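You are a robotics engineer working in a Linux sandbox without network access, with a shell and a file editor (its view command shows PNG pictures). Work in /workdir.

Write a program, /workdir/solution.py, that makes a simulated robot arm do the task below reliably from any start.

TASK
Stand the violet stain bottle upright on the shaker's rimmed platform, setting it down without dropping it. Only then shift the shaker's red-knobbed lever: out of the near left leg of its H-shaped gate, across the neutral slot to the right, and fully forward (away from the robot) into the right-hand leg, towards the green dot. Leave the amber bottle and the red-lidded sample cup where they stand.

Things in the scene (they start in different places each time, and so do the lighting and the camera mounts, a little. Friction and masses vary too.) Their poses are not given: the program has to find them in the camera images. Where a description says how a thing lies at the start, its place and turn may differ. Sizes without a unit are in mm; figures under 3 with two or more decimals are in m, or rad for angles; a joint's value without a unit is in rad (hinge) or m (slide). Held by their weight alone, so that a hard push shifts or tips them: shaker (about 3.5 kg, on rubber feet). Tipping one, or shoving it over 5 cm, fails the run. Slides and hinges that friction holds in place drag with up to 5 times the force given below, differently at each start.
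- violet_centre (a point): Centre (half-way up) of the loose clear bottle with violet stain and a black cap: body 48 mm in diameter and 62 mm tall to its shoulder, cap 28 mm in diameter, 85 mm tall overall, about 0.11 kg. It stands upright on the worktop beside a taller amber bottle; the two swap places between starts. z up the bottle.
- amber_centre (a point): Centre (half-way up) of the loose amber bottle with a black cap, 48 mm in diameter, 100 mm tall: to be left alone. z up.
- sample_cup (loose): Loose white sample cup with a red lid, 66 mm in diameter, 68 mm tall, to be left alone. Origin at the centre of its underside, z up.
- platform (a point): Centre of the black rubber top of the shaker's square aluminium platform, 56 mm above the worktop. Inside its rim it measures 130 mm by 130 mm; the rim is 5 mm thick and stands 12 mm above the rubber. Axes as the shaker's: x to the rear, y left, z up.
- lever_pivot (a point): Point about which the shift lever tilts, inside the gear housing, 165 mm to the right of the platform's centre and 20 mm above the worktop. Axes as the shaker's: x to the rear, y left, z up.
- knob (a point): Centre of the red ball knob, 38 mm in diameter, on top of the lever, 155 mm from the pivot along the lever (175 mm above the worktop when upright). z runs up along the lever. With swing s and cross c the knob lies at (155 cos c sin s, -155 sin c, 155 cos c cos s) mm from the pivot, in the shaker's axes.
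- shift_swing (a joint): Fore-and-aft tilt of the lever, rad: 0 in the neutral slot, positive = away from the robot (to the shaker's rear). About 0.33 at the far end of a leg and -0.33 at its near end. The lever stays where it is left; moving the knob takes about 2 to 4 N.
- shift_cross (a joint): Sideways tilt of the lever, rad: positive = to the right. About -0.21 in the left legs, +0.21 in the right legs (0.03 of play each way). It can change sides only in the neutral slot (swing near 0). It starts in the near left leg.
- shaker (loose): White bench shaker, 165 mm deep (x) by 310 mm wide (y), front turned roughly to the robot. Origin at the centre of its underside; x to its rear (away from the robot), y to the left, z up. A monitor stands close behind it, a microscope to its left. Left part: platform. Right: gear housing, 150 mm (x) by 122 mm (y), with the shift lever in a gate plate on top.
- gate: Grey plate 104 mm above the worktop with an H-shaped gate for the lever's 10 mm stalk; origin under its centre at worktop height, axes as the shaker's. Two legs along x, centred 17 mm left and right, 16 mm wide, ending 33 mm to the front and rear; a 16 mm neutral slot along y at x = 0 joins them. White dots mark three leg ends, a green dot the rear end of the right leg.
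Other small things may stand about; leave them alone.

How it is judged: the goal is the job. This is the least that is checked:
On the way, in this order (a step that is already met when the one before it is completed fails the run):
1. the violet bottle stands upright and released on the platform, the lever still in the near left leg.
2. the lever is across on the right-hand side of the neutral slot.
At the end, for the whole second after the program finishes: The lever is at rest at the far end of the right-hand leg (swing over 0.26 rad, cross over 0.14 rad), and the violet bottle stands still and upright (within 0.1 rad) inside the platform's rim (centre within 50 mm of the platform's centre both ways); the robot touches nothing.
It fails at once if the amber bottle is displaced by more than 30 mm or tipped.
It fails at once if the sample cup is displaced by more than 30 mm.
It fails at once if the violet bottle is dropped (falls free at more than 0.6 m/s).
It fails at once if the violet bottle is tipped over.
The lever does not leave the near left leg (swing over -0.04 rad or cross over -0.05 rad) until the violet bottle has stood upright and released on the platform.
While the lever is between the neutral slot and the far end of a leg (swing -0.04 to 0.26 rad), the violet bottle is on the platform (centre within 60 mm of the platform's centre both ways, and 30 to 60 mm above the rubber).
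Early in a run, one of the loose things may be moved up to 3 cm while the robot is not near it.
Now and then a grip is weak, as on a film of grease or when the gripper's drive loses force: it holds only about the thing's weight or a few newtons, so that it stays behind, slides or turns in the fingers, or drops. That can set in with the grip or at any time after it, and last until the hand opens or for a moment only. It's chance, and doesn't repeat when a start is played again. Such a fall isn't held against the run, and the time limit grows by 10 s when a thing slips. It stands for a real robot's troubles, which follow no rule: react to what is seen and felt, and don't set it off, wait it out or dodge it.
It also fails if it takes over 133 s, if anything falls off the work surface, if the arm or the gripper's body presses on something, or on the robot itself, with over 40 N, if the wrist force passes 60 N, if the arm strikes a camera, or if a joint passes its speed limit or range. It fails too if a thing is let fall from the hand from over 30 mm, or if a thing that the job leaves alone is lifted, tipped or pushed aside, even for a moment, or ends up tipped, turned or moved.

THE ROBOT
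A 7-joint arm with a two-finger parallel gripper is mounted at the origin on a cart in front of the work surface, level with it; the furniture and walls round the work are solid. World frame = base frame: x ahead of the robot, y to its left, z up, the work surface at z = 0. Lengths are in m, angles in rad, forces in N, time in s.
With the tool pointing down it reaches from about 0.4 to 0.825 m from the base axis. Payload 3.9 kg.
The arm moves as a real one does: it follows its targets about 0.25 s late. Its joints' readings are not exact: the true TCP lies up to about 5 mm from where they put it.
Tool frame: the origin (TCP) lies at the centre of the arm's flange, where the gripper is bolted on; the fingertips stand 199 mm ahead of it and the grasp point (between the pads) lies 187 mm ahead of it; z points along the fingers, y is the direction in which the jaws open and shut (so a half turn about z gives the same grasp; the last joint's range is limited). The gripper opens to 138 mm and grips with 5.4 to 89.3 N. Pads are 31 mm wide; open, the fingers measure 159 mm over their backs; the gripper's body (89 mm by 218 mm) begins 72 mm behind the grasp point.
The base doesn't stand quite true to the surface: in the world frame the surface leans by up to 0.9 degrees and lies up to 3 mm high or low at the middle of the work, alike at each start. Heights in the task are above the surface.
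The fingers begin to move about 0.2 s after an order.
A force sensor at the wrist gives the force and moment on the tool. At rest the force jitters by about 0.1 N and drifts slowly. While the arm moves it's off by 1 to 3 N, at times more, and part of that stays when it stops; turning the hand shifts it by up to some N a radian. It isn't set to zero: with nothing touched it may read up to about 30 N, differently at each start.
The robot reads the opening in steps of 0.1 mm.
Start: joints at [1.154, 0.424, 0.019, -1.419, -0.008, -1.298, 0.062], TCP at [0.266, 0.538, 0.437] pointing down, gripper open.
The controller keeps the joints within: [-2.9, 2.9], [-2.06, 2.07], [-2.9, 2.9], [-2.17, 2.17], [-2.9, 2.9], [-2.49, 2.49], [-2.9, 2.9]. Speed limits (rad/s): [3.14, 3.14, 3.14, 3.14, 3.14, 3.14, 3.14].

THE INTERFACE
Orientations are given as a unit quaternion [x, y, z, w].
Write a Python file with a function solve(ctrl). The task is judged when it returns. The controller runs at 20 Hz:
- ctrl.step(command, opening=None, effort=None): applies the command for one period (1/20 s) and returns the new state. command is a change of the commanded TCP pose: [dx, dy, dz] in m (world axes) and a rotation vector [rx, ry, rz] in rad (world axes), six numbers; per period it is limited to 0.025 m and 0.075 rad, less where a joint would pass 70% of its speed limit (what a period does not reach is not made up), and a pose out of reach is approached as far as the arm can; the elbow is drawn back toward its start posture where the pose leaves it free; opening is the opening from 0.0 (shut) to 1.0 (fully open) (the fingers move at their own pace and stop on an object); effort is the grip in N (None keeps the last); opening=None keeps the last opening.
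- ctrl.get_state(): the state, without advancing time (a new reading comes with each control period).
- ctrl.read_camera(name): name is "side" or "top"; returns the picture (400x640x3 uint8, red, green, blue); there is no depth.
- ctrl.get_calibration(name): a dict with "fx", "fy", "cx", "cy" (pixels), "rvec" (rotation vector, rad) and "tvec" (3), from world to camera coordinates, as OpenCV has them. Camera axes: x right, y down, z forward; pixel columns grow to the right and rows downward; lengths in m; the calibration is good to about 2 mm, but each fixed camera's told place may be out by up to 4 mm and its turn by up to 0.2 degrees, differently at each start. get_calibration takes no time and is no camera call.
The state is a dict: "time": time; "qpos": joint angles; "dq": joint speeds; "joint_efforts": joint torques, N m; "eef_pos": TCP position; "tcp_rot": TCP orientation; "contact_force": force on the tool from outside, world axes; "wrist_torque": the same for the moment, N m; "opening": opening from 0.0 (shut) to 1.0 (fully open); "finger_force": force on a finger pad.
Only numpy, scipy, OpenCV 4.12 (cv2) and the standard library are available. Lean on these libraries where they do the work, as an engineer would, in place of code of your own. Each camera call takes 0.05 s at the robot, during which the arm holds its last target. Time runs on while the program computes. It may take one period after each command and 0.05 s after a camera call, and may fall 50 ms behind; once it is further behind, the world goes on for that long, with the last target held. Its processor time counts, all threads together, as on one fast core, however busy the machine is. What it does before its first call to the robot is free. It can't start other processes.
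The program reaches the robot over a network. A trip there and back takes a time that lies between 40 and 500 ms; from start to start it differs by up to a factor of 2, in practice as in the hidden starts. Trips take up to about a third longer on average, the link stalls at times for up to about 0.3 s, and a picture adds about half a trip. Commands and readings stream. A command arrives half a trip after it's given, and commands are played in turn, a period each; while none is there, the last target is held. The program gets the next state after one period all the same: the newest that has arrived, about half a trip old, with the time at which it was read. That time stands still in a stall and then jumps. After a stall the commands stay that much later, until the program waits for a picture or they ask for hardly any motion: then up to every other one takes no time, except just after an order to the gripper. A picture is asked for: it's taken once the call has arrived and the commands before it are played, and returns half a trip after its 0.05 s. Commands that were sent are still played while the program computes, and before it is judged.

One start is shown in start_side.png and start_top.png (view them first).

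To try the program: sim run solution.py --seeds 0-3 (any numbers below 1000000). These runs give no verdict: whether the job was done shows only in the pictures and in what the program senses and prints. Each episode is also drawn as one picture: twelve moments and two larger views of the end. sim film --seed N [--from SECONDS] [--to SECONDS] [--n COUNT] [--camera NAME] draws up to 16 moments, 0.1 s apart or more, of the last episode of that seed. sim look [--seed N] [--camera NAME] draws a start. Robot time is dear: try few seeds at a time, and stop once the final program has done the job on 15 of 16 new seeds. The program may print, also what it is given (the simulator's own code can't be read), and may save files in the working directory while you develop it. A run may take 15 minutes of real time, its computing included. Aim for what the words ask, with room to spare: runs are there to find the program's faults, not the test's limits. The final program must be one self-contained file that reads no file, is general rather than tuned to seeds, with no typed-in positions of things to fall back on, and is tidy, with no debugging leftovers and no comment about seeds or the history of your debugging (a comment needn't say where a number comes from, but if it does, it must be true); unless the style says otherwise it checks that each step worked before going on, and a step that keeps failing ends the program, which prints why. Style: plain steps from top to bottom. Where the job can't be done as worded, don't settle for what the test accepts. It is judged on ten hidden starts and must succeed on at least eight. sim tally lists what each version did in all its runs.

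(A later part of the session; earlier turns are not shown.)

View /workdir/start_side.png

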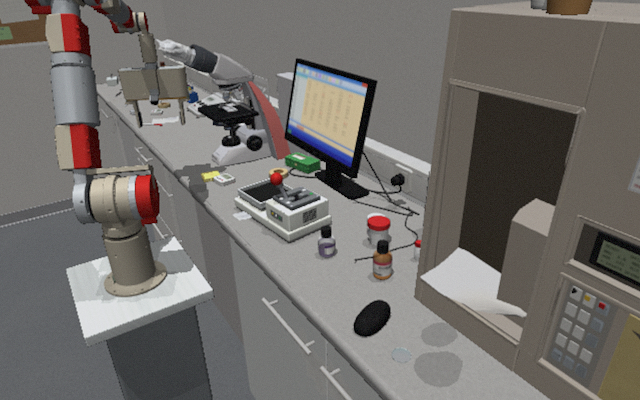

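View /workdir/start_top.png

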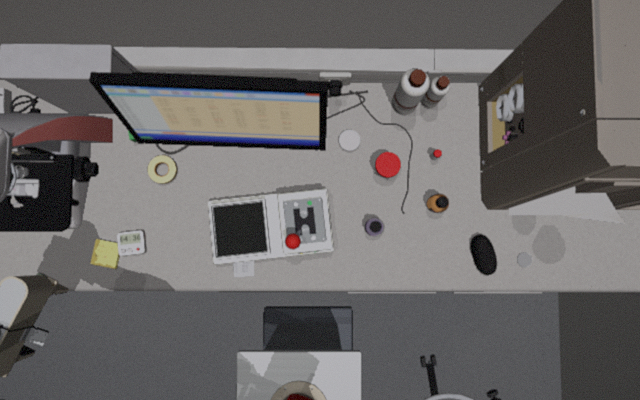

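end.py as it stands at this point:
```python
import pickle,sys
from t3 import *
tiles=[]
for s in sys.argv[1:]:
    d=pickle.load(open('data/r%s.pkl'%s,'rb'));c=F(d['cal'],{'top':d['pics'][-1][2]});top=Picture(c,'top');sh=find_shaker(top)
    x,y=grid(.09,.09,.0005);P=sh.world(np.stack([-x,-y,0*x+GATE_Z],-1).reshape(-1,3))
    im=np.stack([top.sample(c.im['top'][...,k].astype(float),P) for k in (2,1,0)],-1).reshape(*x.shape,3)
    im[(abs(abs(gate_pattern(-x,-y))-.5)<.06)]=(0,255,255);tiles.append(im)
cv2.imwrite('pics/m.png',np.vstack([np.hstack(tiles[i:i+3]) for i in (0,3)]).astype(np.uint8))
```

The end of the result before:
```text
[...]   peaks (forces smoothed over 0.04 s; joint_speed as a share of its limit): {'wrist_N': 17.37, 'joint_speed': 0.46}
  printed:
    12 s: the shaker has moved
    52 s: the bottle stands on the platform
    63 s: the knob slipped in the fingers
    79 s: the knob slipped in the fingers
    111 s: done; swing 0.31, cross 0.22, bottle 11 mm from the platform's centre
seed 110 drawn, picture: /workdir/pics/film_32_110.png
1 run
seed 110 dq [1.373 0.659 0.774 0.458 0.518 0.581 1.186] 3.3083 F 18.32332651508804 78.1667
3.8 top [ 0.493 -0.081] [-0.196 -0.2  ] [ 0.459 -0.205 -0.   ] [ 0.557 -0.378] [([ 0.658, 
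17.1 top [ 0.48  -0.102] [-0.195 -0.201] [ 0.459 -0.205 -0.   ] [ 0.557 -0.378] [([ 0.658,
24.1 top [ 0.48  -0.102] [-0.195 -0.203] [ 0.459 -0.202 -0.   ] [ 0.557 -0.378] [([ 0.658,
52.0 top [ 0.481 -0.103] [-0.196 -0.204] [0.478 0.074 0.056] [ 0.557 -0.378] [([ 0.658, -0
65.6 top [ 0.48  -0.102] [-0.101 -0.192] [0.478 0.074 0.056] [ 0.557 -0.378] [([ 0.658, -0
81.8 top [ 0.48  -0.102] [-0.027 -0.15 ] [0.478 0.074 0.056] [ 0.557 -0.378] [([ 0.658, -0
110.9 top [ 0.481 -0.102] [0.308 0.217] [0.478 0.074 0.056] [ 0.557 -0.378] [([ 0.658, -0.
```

```bash
cd /workdir; sed -n '1,55p;335,620p' solution.py
```

```bash
cd /workdir; sim run solution.py --seeds 200-207 | grep -v -e drawn -e printed:
```

```text
"""Stands the violet bottle on the shaker's platform, then shifts the lever into the far right leg.

The top camera locates the things while the arm is out of the way. The wrist force and the finger
opening watch every contact, and each of the two jobs is checked by a fresh look and redone if need be.
Units: m, rad, N, s.
"""
from dataclasses import dataclass

import cv2
import numpy as np
from scipy import ndimage, optimize
from scipy.spatial.transform import Rotation

# The things
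BOTTLE_R, CAP_R, CAP_H = 0.024, 0.014, 0.020
VIOLET_H, AMBER_H = 0.085, 0.100
TAPER_Z = (0.046, 0.066)                  # the violet bottle narrows from body to cap between these heights
CUP_R, CUP_H = 0.033, 0.068
RUBBER_Z, RUBBER_HALF = 0.056, 0.065
GATE_Z, HOUSING_HALF = 0.104, (0.075, 0.061)
PIVOT_Z, PLATFORM_Y = 0.020, 0.165
LEVER, KNOB_R = 0.155, 0.019
LEG_CROSS, END_SWING = 0.21, 0.33
RIGHT_SIDE = 0.145                        # beyond this cross the stalk is past the gate's divider
NEUTRAL_SWING = 0.01                      # aimed at from the near leg: the knob trails the hand a little

# The room for working, bounded by the fixed furniture
BENCH = (0.31, 0.73, -0.48, 0.36)         # the worktop that is searched: x from, to, y from, to
RIGHT_LIMIT, REAR_LIMIT = -0.472, 0.655   # the cabinet's side; the monitor's lower edge
TURN_ROOM = ((0.40, -0.33), (0.52, 0.20))  # the hand can turn freely between these corners
PARKS = np.array([[0.31, -0.42, 0.28],    # places that leave the cameras a clear view
                  [0.31, 0.38, 0.26]])
TRAVEL_Z = 0.25                           # the empty hand clears the knob
CARRY_Z = 0.205                           # the bottle clears the gate even if it hangs by its cap

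# The robot
DT, MAX_STEP = 0.05, 0.024
LAG = 0.9                                 # from giving a command to reading its result, about
GRASP_AHEAD, TIP_AHEAD, WRIST_BEHIND, STROKE = 0.187, 0.012, 0.331, 0.138
SHOULDER, LEAST_REACH = np.array([0, 0, 0.234]), 0.434
OPEN = 0.084
GRASP_Z = 0.043                           # grasp point above the bottle's underside
BOTTLE_GRIP, KNOB_GRIP = 9.0, 20.0
HAND = np.array([                         # boxes round the grasp point in tool axes: corner, corner
    [[-0.016, -0.053, -0.072], [0.016, 0.053, 0.012]],    # open fingers
    [[-0.032, -0.109, -0.190], [0.032, 0.109, -0.072]],   # body
    [[-0.065, -0.025, -0.110], [0.000, 0.025, -0.068]],   # camera on the body
    [[-0.050, -0.045, -0.380], [0.050, 0.045, -0.280]],   # wrist
])
UP = np.array([0.0, 0.0, 1.0])
TRIES = 5


class Failure(Exception):
    """The job cannot go on."""
                for z in np.linspace(0.02, top, 5) for share in (0.5, 1.0)]

    points = cylinder(scene.amber, BOTTLE_R, AMBER_H - CAP_H) + cylinder(scene.amber, CAP_R, AMBER_H)
    for centre, radius in scene.lids:
        points += cylinder(centre, radius, CUP_H)
    points += cylinder(scene.shaker.knob(scene.lever), KNOB_R, PIVOT_Z + LEVER + KNOB_R)
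    x, y = (a.ravel() for a in grid(*HOUSING_HALF, 0.0125))
    points += [scene.shaker.world(np.column_stack([x, y, 0 * x + z])) for z in (0.04, 0.07, GATE_Z)]
    along, z = (a.ravel() for a in np.meshgrid(np.arange(0, 0.4, 0.015), np.arange(0, 0.6, 0.03)))
    points.append(np.column_stack([0.52 + along, 0 * z + RIGHT_LIMIT, z]))
    monitor = np.column_stack([REAR_LIMIT + 0.24 * (z - 0.14), along - 0.07, z])
    points.append(monitor[(z > 0.11) & (z < 0.44)])
    return np.vstack(points)


def clearance(points, place, rot):
    """The hand's least distance from the points and from the inner limit of the arm's reach."""
    local = rot.inv().apply(points - place)[:, None]
    beyond = np.maximum(HAND[:, 0] - local, local - HAND[:, 1])
    distance = np.linalg.norm(np.maximum(beyond, 0), axis=2) + np.minimum(beyond.max(axis=2), 0)
    wrist = place - rot.apply(WRIST_BEHIND * UP)
    return min(distance.min(), np.linalg.norm(wrist - SHOULDER) - LEAST_REACH + 0.005)


def set_down_spot(shaker):
    """A little left of the platform's centre, so that the hand's body stays clear of the knob."""
    return shaker.world([0, PLATFORM_Y + 0.018, RUBBER_Z])


def plan_grasp(scene):
    """The (yaw, lean) that leaves most room at the pick and the set-down; of good ones, the plainest."""
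    points = obstacles(scene)
    options = []
    for lean in (0.0, 0.08, -0.08, 0.16, -0.16):
        at_platform = clearance(points, set_down_spot(scene.shaker) + GRASP_Z * UP, hand_rot(0, lean))
        for yaw in np.arange(-2.0, 1.61, 0.1):
            room = clearance(points, scene.violet + GRASP_Z * UP, hand_rot(yaw, lean))
            merit = min(room, 0.028) + min(at_platform, 0.012) - 0.003 * abs(yaw) - 0.04 * abs(lean)
            options.append((merit, min(room, at_platform), yaw, lean))
    _, room, yaw, lean = max(options)
    if room < 0.002:
        raise Failure("there is no room for the hand round the violet bottle")
    return yaw, lean


def turning_place(near, z):
    return np.append(np.clip(near[:2], *TURN_ROOM), z)


def knob_hand_rot(shaker, lever):
    """The hand rolls with the lever, so that the ball only spins about the line between the pads.

    The jaws end up parallel to the monitor. The hand leans away from the monitor on a far shaker
    and away from the robot on a near one."""
    last_jaws = np.array([0, -np.cos(LEG_CROSS), -np.sin(LEG_CROSS)])
    jaws = (shaker.lever_rot(lever) * shaker.lever_rot((END_SWING, LEG_CROSS)).inv()).apply(last_jaws)
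    lean = np.clip(1.5 * (shaker.origin[0] - 0.5), -0.12, 0.12)
    return Rotation.align_vectors([jaws, [lean, 0, -1]], [[0, 1, 0], UP], weights=[np.inf, 1])[0]


# ---------------------------------------------------------------- Moving

def ease(seconds):
    """Shares of a move, one per period, from just after 0 to 1 with a smooth start and stop."""
    return 0.5 - 0.5 * np.cos(np.linspace(0, np.pi, int(seconds / DT) + 2)[1:])


class Arm:
    """Moves the grasp point. The command is the wanted pose (place, rot) plus a correction, trim."""

    def __init__(self, ctrl):
        self.ctrl = ctrl
        self.state = ctrl.get_state()
        self.sent = self.state["eef_pos"], Rotation.from_quat(self.state["tcp_rot"])
        self.place, self.rot, self.trim = self.measured(), self.sent[1], np.zeros(3)

    def measured(self):
        return self.state["eef_pos"] + Rotation.from_quat(self.state["tcp_rot"]).apply(GRASP_AHEAD * UP)

    def gap(self):
        return self.state["opening"] * STROKE

    def force(self):
        return np.array(self.state["contact_force"])

    def step(self, watch=None, **fingers):
        """One control period. watch is called with each new reading and may raise a Setback."""
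        shift = self.place + self.trim - self.rot.apply(GRASP_AHEAD * UP) - self.sent[0]
        shift *= MAX_STEP / max(np.linalg.norm(shift), MAX_STEP)
        self.state = self.ctrl.step(np.append(shift, (self.rot * self.sent[1].inv()).as_rotvec()), **fingers)
        self.sent = self.sent[0] + shift, self.rot
        if watch:
            watch()

    def move(self, place, rot=None, speed=0.38, watch=None):
        """A straight move that starts and stops smoothly; speed is its peak."""
        start, start_rot = self.place, self.rot
        turn = np.zeros(3) if rot is None else (rot * start_rot.inv()).as_rotvec()
        distance = np.linalg.norm(place - start)
        seconds = max(np.pi / 2 * max(distance / speed, np.linalg.norm(turn) / 0.8), 2 * np.sqrt(distance))
        for u in ease(seconds):
            self.place, self.rot = start + u * (place - start), Rotation.from_rotvec(u * turn) * start_rot
            self.step(watch)

    def rest(self, watch=None):
        """Waits until the commands given have been played and arm and fingers are still."""
        readings = {}
        for period in range(round(3.0 / DT)):
            self.step(watch)
            readings[self.state["time"]] = np.append(self.measured(), self.gap())
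            latest = list(readings.values())[-4:]
            if period * DT >= LAG and max(readings) - min(readings) > LAG - 0.2 and np.ptp(latest, axis=0).max() < 0.0006:
                return

    def settle(self, watch=None):
        """Comes to rest and trims away what error is left."""
        for _ in range(TRIES):
            self.rest(watch)
            error = self.place - self.measured()
            if np.linalg.norm(error) < 0.003:
                return
            if np.linalg.norm(error) > 0.025:
                break
            self.trim = self.trim + error
        raise Setback("the hand did not get to its target")

    def gripping(self, effort):
        return self.state["finger_force"] > 0.6 * effort

    def grasp(self, width, effort, what):
        """Closes on a thing of this width; opens and closes again if the fingers don't press on it."""
        for _ in range(TRIES):
            self.step(opening=0.0, effort=effort)
            self.rest()
            fits = abs(self.gap() - width) < 0.005
            if fits and self.gripping(effort):
                return
            self.release()
            if not fits:
                break
            print(f"{self.state['time']:.0f} s: weak grip on {what}")
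        raise Setback(f"the fingers did not get hold of {what}")

    def release(self):
        self.step(opening=OPEN / STROKE)
        self.rest()

    def bump_watch(self, limit=12.0):
        """A watch that sets the step back when the force changes by more than limit."""
        calm = self.force()

        def watch():
            if np.linalg.norm(self.force() - calm) > limit:
                self.place = self.measured()
                raise Setback("the hand ran into something")
        return watch


def park(arm):
    """Lifts the empty hand straight up and takes it out of the cameras' way, to the nearer side."""
    arm.step(opening=OPEN / STROKE)
    arm.move(np.append(arm.place[:2], TRAVEL_Z), speed=0.25)
    arm.move(turning_place(arm.place, TRAVEL_Z))
    arm.move(PARKS[0] if arm.place[1] < -0.2 else PARKS[1], hand_rot())


# ---------------------------------------------------------------- The bottle

def grasp_bottle(arm, scene, yaw, lean):
    """Hovers over the bottle, makes sure that things are still where they were, and grips its body."""
    bottles = bottles_from_side(arm.ctrl, scene)
    arm.move(turning_place(scene.violet, TRAVEL_Z), hand_rot(yaw, lean))
    arm.move(scene.violet * [1, 1, 0] + TRAVEL_Z * UP)
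    arm.move(scene.violet + (GRASP_Z + 0.11) * UP, speed=0.2)
    arm.settle()
    check_nothing_moved(arm.ctrl, scene, bottles)
    watch = arm.bump_watch()
    arm.move(scene.violet + GRASP_Z * UP, speed=0.09, watch=watch)
    arm.settle(watch)
    arm.grasp(2 * BOTTLE_R, BOTTLE_GRIP, "the bottle")


def hanging_length(arm):
    """How far at least the bottle hangs below the grasp point. If it slides, the fingers close over its taper."""
    if arm.gap() > 2 * BOTTLE_R - 0.003:
        return GRASP_Z
    return TIP_AHEAD + np.interp(arm.gap() / 2, [CAP_R, BOTTLE_R], TAPER_Z[::-1])


def set_down(arm, floor):
    """Lowers the bottle until it stands on the floor height, however far it has slid, and lets go."""
    above_cap = floor + VIOLET_H + TIP_AHEAD + 0.008
    if arm.place[2] > above_cap:
        arm.move(np.append(arm.place[:2], above_cap), speed=0.1)
        arm.rest()
    unloaded, hang = arm.force()[2], hanging_length(arm)
    while arm.place[2] > floor + hang - 0.008 and arm.gap() > CAP_R:
        brisk = hang == GRASP_Z and arm.place[2] > floor + hang + 0.010
        arm.place = arm.place - (0.014 if brisk else 0.0035) * DT * UP
        arm.step()
        hang = max(hang, hanging_length(arm))
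        if arm.force()[2] - unloaded > 2.0:
            arm.rest()
            if arm.force()[2] - unloaded > 2.0:
                break
    else:
        arm.rest()
    arm.move(np.append(arm.place[:2], arm.measured()[2] - 0.001))
    arm.release()


def lift_bottle(arm, scene):
    """Lifts a little, checks the hold, and lifts on. Returns the shaker's pose as seen meanwhile."""
    arm.move(arm.place + 0.025 * UP, speed=0.05)
    shaker = find_shaker(Picture(arm.ctrl, "top")) or scene.shaker
    for _ in range(5):
        arm.step()
    if hanging_length(arm) > GRASP_Z or not arm.gripping(BOTTLE_GRIP):
        set_down(arm, scene.violet[2])
        raise Setback("the bottle slid in the fingers")
    arm.move(np.append(arm.place[:2], CARRY_Z), speed=0.2)
    return shaker


def carry_bottle(arm, shaker, lever, lean):
    """Takes the bottle across the gate, behind the knob, to above the platform."""
    def still_held():
        if arm.gap() < CAP_R:
            raise Setback("the bottle slipped out of the fingers")

    def carry(place, rot=None):
        arm.move(place, rot, speed=0.25, watch=still_held)

    level = hand_rot(0, lean)
    if (level * arm.rot.inv()).magnitude() > 0.35 or arm.place[1] < TURN_ROOM[0][1] - 0.02:
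        carry(turning_place(arm.place, CARRY_Z))
        carry(arm.place, level)
    behind_knob = LEVER * np.sin(lever[0]) + KNOB_R + BOTTLE_R + 0.025
    for y in (-0.03, 0.08):
        if shaker.local(arm.place)[1] < y:
            carry(shaker.world([behind_knob, y, CARRY_Z]), level)
    carry(np.append(set_down_spot(shaker)[:2], CARRY_Z), level)


def move_bottle(arm, scene):
    yaw, lean = plan_grasp(scene)
    grasp_bottle(arm, scene, yaw, lean)
    shaker = lift_bottle(arm, scene)
    carry_bottle(arm, shaker, scene.lever, lean)
    set_down(arm, RUBBER_Z)


def bottle_placed(scene):
    return scene.shaker.off_platform(scene.violet) < RUBBER_HALF - BOTTLE_R + 0.002


# ---------------------------------------------------------------- The lever

def reach_knob(arm, scene):
    knob = scene.shaker.knob(scene.lever)
    arm.move(np.append(knob[:2], TRAVEL_Z), knob_hand_rot(scene.shaker, scene.lever))
    arm.rest()
    watch = arm.bump_watch()
    arm.move(knob, speed=0.08, watch=watch)
    arm.settle(watch)


def lead_lever(arm, shaker, start, goal, tolerance, watch):
    """Leads the knob along one straight of the gate until the hand is within tolerance of the goal.

    The arm yields to the lever's drag, so the command is pushed on by what the hand falls short."""
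    start, goal = np.array(start), np.array(goal)
    way = (shaker.knob(goal) - shaker.knob(start)) * [1, 1, 0]
    length = np.linalg.norm(way)
    if length < tolerance:
        return
    way /= length
    for u in ease(0.5 + length / 0.035):
        lever = start + u * (goal - start)
        arm.place, arm.rot = shaker.knob(lever), knob_hand_rot(shaker, lever)
        arm.step(watch)
    for _ in range(TRIES):
        arm.rest(watch)
        short = (arm.place - arm.measured()) @ way
        if short < tolerance:
            return
```

```text
seed 200: ran (65.41 s, 0.07 s of it while the program computed)
  peaks (forces smoothed over 0.04 s; joint_speed as a share of its limit): {'wrist_N': 18.35, 'joint_speed': 0.46}
    35 s: the bottle stands on the platform
    63 s: done; swing 0.32, cross 0.23, bottle 10 mm from the platform's centre
seed 201: ran (72.5 s, 0.17 s of it while the program computed)
  peaks (forces smoothed over 0.04 s; joint_speed as a share of its limit): {'wrist_N': 14.48, 'joint_speed': 0.45}
    11 s: a bottle has moved
    45 s: the bottle stands on the platform
    70 s: done; swing 0.32, cross 0.18, bottle 16 mm from the platform's centre
seed 202: ran (73.08 s, 0.14 s of it while the program computed)
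  peaks (forces smoothed over 0.04 s; joint_speed as a share of its limit): {'wrist_N': 16.54, 'joint_speed': 0.46}
    10 s: the shaker has moved
    44 s: the bottle stands on the platform
    71 s: done; swing 0.31, cross 0.22, bottle 14 mm from the platform's centre
seed 203: ran (66.76 s, 0.05 s of it while the program computed)
  peaks (forces smoothed over 0.04 s; joint_speed as a share of its limit): {'wrist_N': 17.11, 'joint_speed': 0.46}
    35 s: the bottle stands on the platform
    64 s: done; swing 0.32, cross 0.16, bottle 18 mm from the platform's centre
seed 204: ran (73.41 s, 0.13 s of it while the program computed)
  peaks (forces smoothed over 0.04 s; joint_speed as a share of its limit): {'wrist_N': 16.12, 'joint_speed': 0.46}
    10 s: a bottle has moved
    44 s: the bottle stands on the platform
    71 s: done; swing 0.32, cross 0.22, bottle 11 mm from the platform's centre
seed 205: ran (71.33 s, 0.12 s of it while the program computed)
  peaks (forces smoothed over 0.04 s; joint_speed as a share of its limit): {'wrist_N': 15.37, 'joint_speed': 0.47}
    10 s: the shaker has moved
    43 s: the bottle stands on the platform
    69 s: done; swing 0.31, cross 0.22, bottle 14 mm from the platform's centre
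seed 206: ran (75.73 s, 0.07 s of it while the program computed)
  peaks (forces smoothed over 0.04 s; joint_speed as a share of its limit): {'wrist_N': 17.27, 'joint_speed': 0.39}
    46 s: the bottle stands on the platform
    73 s: done; swing 0.31, cross 0.23, bottle 17 mm from the platform's centre
seed 207: ran (77.35 s, 0.11 s of it while the program computed)
  peaks (forces smoothed over 0.04 s; joint_speed as a share of its limit): {'wrist_N': 17.99, 'joint_speed': 0.46}
    12 s: a bottle has moved
    46 s: the bottle stands on the platform
    75 s: done; swing 0.31, cross 0.21, bottle 11 mm from the platform's centre
8 run
```

```bash
cd /workdir; sim run solution.py --seeds 208-215 | grep -v -e printed:; sim tally | tail -12
```

```text
seed 208: ran (68.75 s, 0.12 s of it while the program computed)
  peaks (forces smoothed over 0.04 s; joint_speed as a share of its limit): {'wrist_N': 15.78, 'joint_speed': 0.46}
    9 s: the shaker has moved
    41 s: the bottle stands on the platform
    67 s: done; swing 0.31, cross 0.21, bottle 15 mm from the platform's centre
seed 209: ran (104.52 s, 0.17 s of it while the program computed)
  peaks (forces smoothed over 0.04 s; joint_speed as a share of its limit): {'wrist_N': 21.32, 'joint_speed': 0.45}
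    13 s: a bottle has moved
    36 s: the bottle slid in the fingers
    76 s: the bottle stands on the platform
    102 s: done; swing 0.31, cross 0.24, bottle 10 mm from the platform's centre
seed 210: ran (79.03 s, 0.12 s of it while the program computed)
  peaks (forces smoothed over 0.04 s; joint_speed as a share of its limit): {'wrist_N': 18.13, 'joint_speed': 0.46}
    12 s: a bottle has moved
    47 s: the bottle stands on the platform
    77 s: done; swing 0.32, cross 0.23, bottle 8 mm from the platform's centre
seed 211: ran (99.63 s, 0.17 s of it while the program computed)
  peaks (forces smoothed over 0.04 s; joint_speed as a share of its limit): {'wrist_N': 16.77, 'joint_speed': 0.46}
    11 s: the shaker has moved
    34 s: the bottle slid in the fingers
    70 s: the bottle stands on the platform
    97 s: done; swing 0.33, cross 0.23, bottle 12 mm from the platform's centre
seed 212: ran (76.51 s, 0.11 s of it while the program computed)
  peaks (forces smoothed over 0.04 s; joint_speed as a share of its limit): {'wrist_N': 18.29, 'joint_speed': 0.46}
    11 s: the shaker has moved
    47 s: the bottle stands on the platform
    74 s: done; swing 0.32, cross 0.19, bottle 15 mm from the platform's centre
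seed 213: ran (71.62 s, 0.12 s of it while the program computed)
  peaks (forces smoothed over 0.04 s; joint_speed as a share of its limit): {'wrist_N': 15.84, 'joint_speed': 0.46}
    10 s: the shaker has moved
    43 s: the bottle stands on the platform
    69 s: done; swing 0.31, cross 0.21, bottle 15 mm from the platform's centre
seed 214: ran (70.58 s, 0.13 s of it while the program computed)
  peaks (forces smoothed over 0.04 s; joint_speed as a share of its limit): {'wrist_N': 17.87, 'joint_speed': 0.45}
    9 s: a bottle has moved
    40 s: the bottle stands on the platform
    68 s: done; swing 0.31, cross 0.21, bottle 12 mm from the platform's centre
seed 215: ran (70.53 s, 0.12 s of it while the program computed)
  peaks (forces smoothed over 0.04 s; joint_speed as a share of its limit): {'wrist_N': 16.1, 'joint_speed': 0.46}
    10 s: a bottle has moved
    42 s: the bottle stands on the platform
    68 s: done; swing 0.31, cross 0.21, bottle 16 mm from the platform's centre
seed 208 drawn, picture: /workdir/pics/film_48_208.png
seed 209 drawn, picture: /workdir/pics/film_48_209.png
seed 210 drawn, picture: /workdir/pics/film_48_210.png
seed 211 drawn, picture: /workdir/pics/film_48_211.png
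seed 212 drawn, picture: /workdir/pics/film_48_212.png
seed 213 drawn, picture: /workdir/pics/film_48_213.png
seed 214 drawn, picture: /workdir/pics/film_48_214.png
seed 215 drawn, picture: /workdir/pics/film_48_215.png
8 run
version 1, grab.py: 2 runs, on seeds 0-1; peak wrist force 1 N, highest fall 0 mm, largest shift of a thing to be left alone 0 mm
version 2, cal.py: 10 runs, on seeds 3,6,9-10,13-14,16-17,20,23; peak wrist force 1 N, highest fall 0 mm, largest shift of a thing to be left alone 0 mm
version 3, dev.py: 1 runs, on seeds 1; peak wrist force 26 N, highest fall 0 mm, largest shift of a thing to be left alone 0 mm
version 4, dev.py: 3 runs, on seeds 3,9,13; peak wrist force 25 N, highest fall 0 mm, largest shift of a thing to be left alone 0 mm
version 5, dev.py: 4 runs, on seeds 4,16-17,20; peak wrist force 20 N, highest fall 0 mm, largest shift of a thing to be left alone 0 mm
version 6, dev.py: 5 runs, on seeds 20,100-103; peak wrist force 20 N, highest fall 0 mm, largest shift of a thing to be left alone 0 mm
version 7, dev.py: 6 runs, on seeds 104-109; peak wrist force 21 N, highest fall 0 mm, largest shift of a thing to be left alone 0 mm
version 8, inj.py: 1 runs, on seeds 110; peak wrist force 17 N, highest fall 0 mm, largest shift of a thing to be left alone 0 mm
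version 9, solution.py as it stands: 16 runs, on seeds 200-215; peak wrist force 21 N, highest fall 4 mm, largest shift of a thing to be left alone 0 mm
```

```bash
cd /workdir; python3 - <<'E'
import cv2,glob,numpy as np
T=[]
for s in range(200,216):
    im=cv2.imread(glob.glob('pics/film_*_%d.png'%s)[-1]);h=im.shape[0]
    a=im[h-330:h-150,150:450];b=im[h-310:h-130,810:1010];t=np.hstack([a,b]).copy();cv2.putText(t,str(s),(2,172),0,.5,(0,255,255));T.append(t)
cv2.imwrite('pics/m.png',np.vstack([np.hstack(T[i:i+4]) for i in range(0,16,4)]))
E
rm -f inj.py dev.py solq.py v1.py; grep -n -i -e seed -e pickle -e 'open(' solution.py
```

View /workdir/pics/m.png

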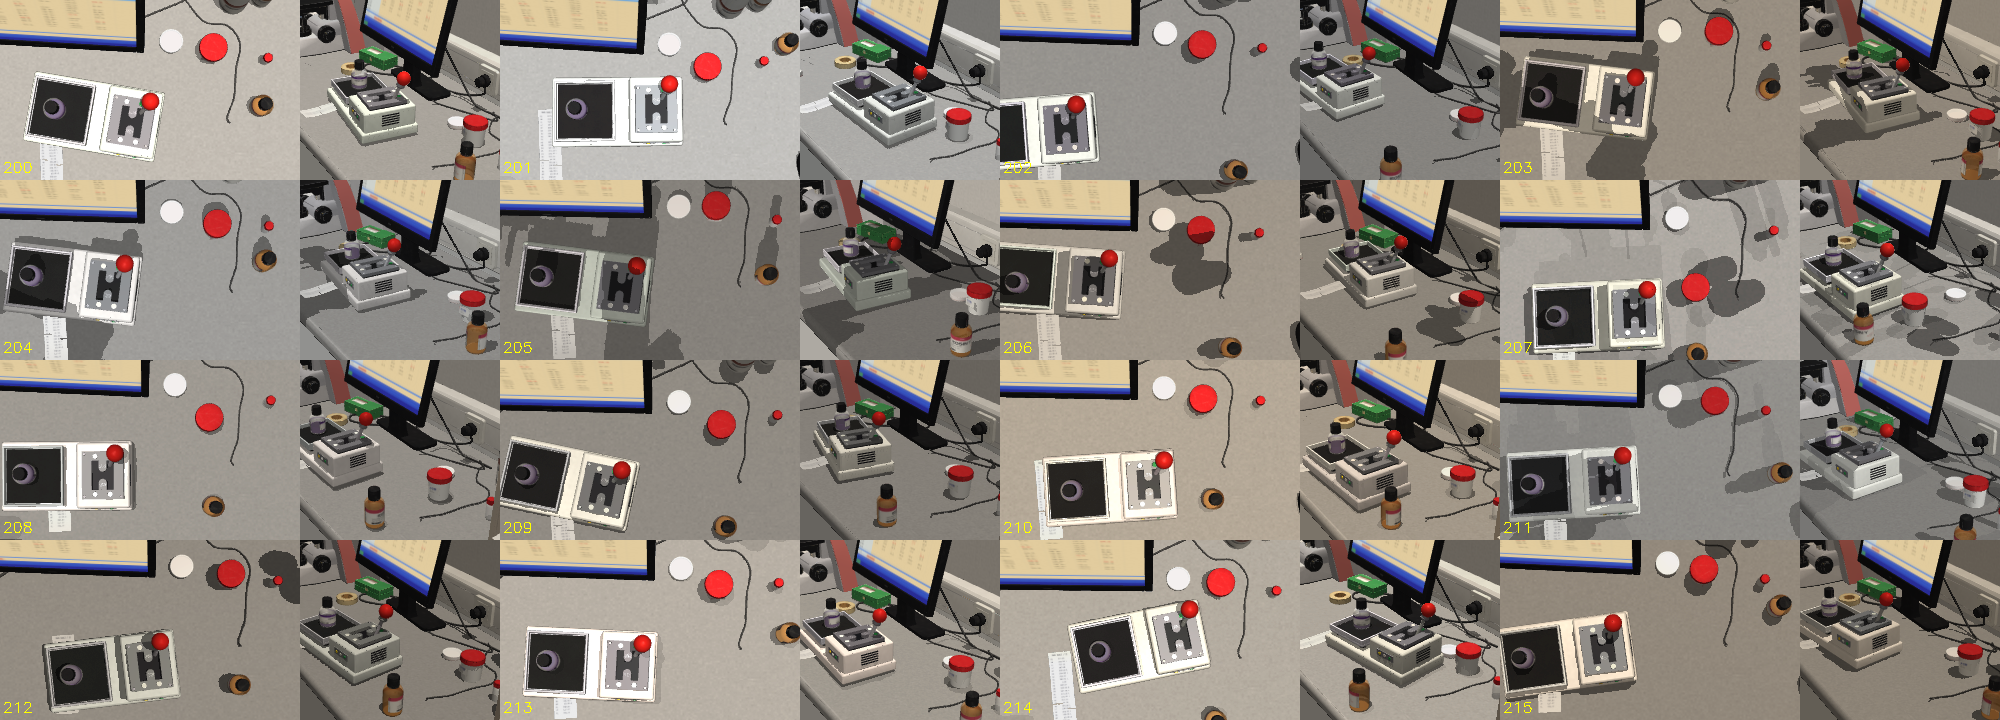

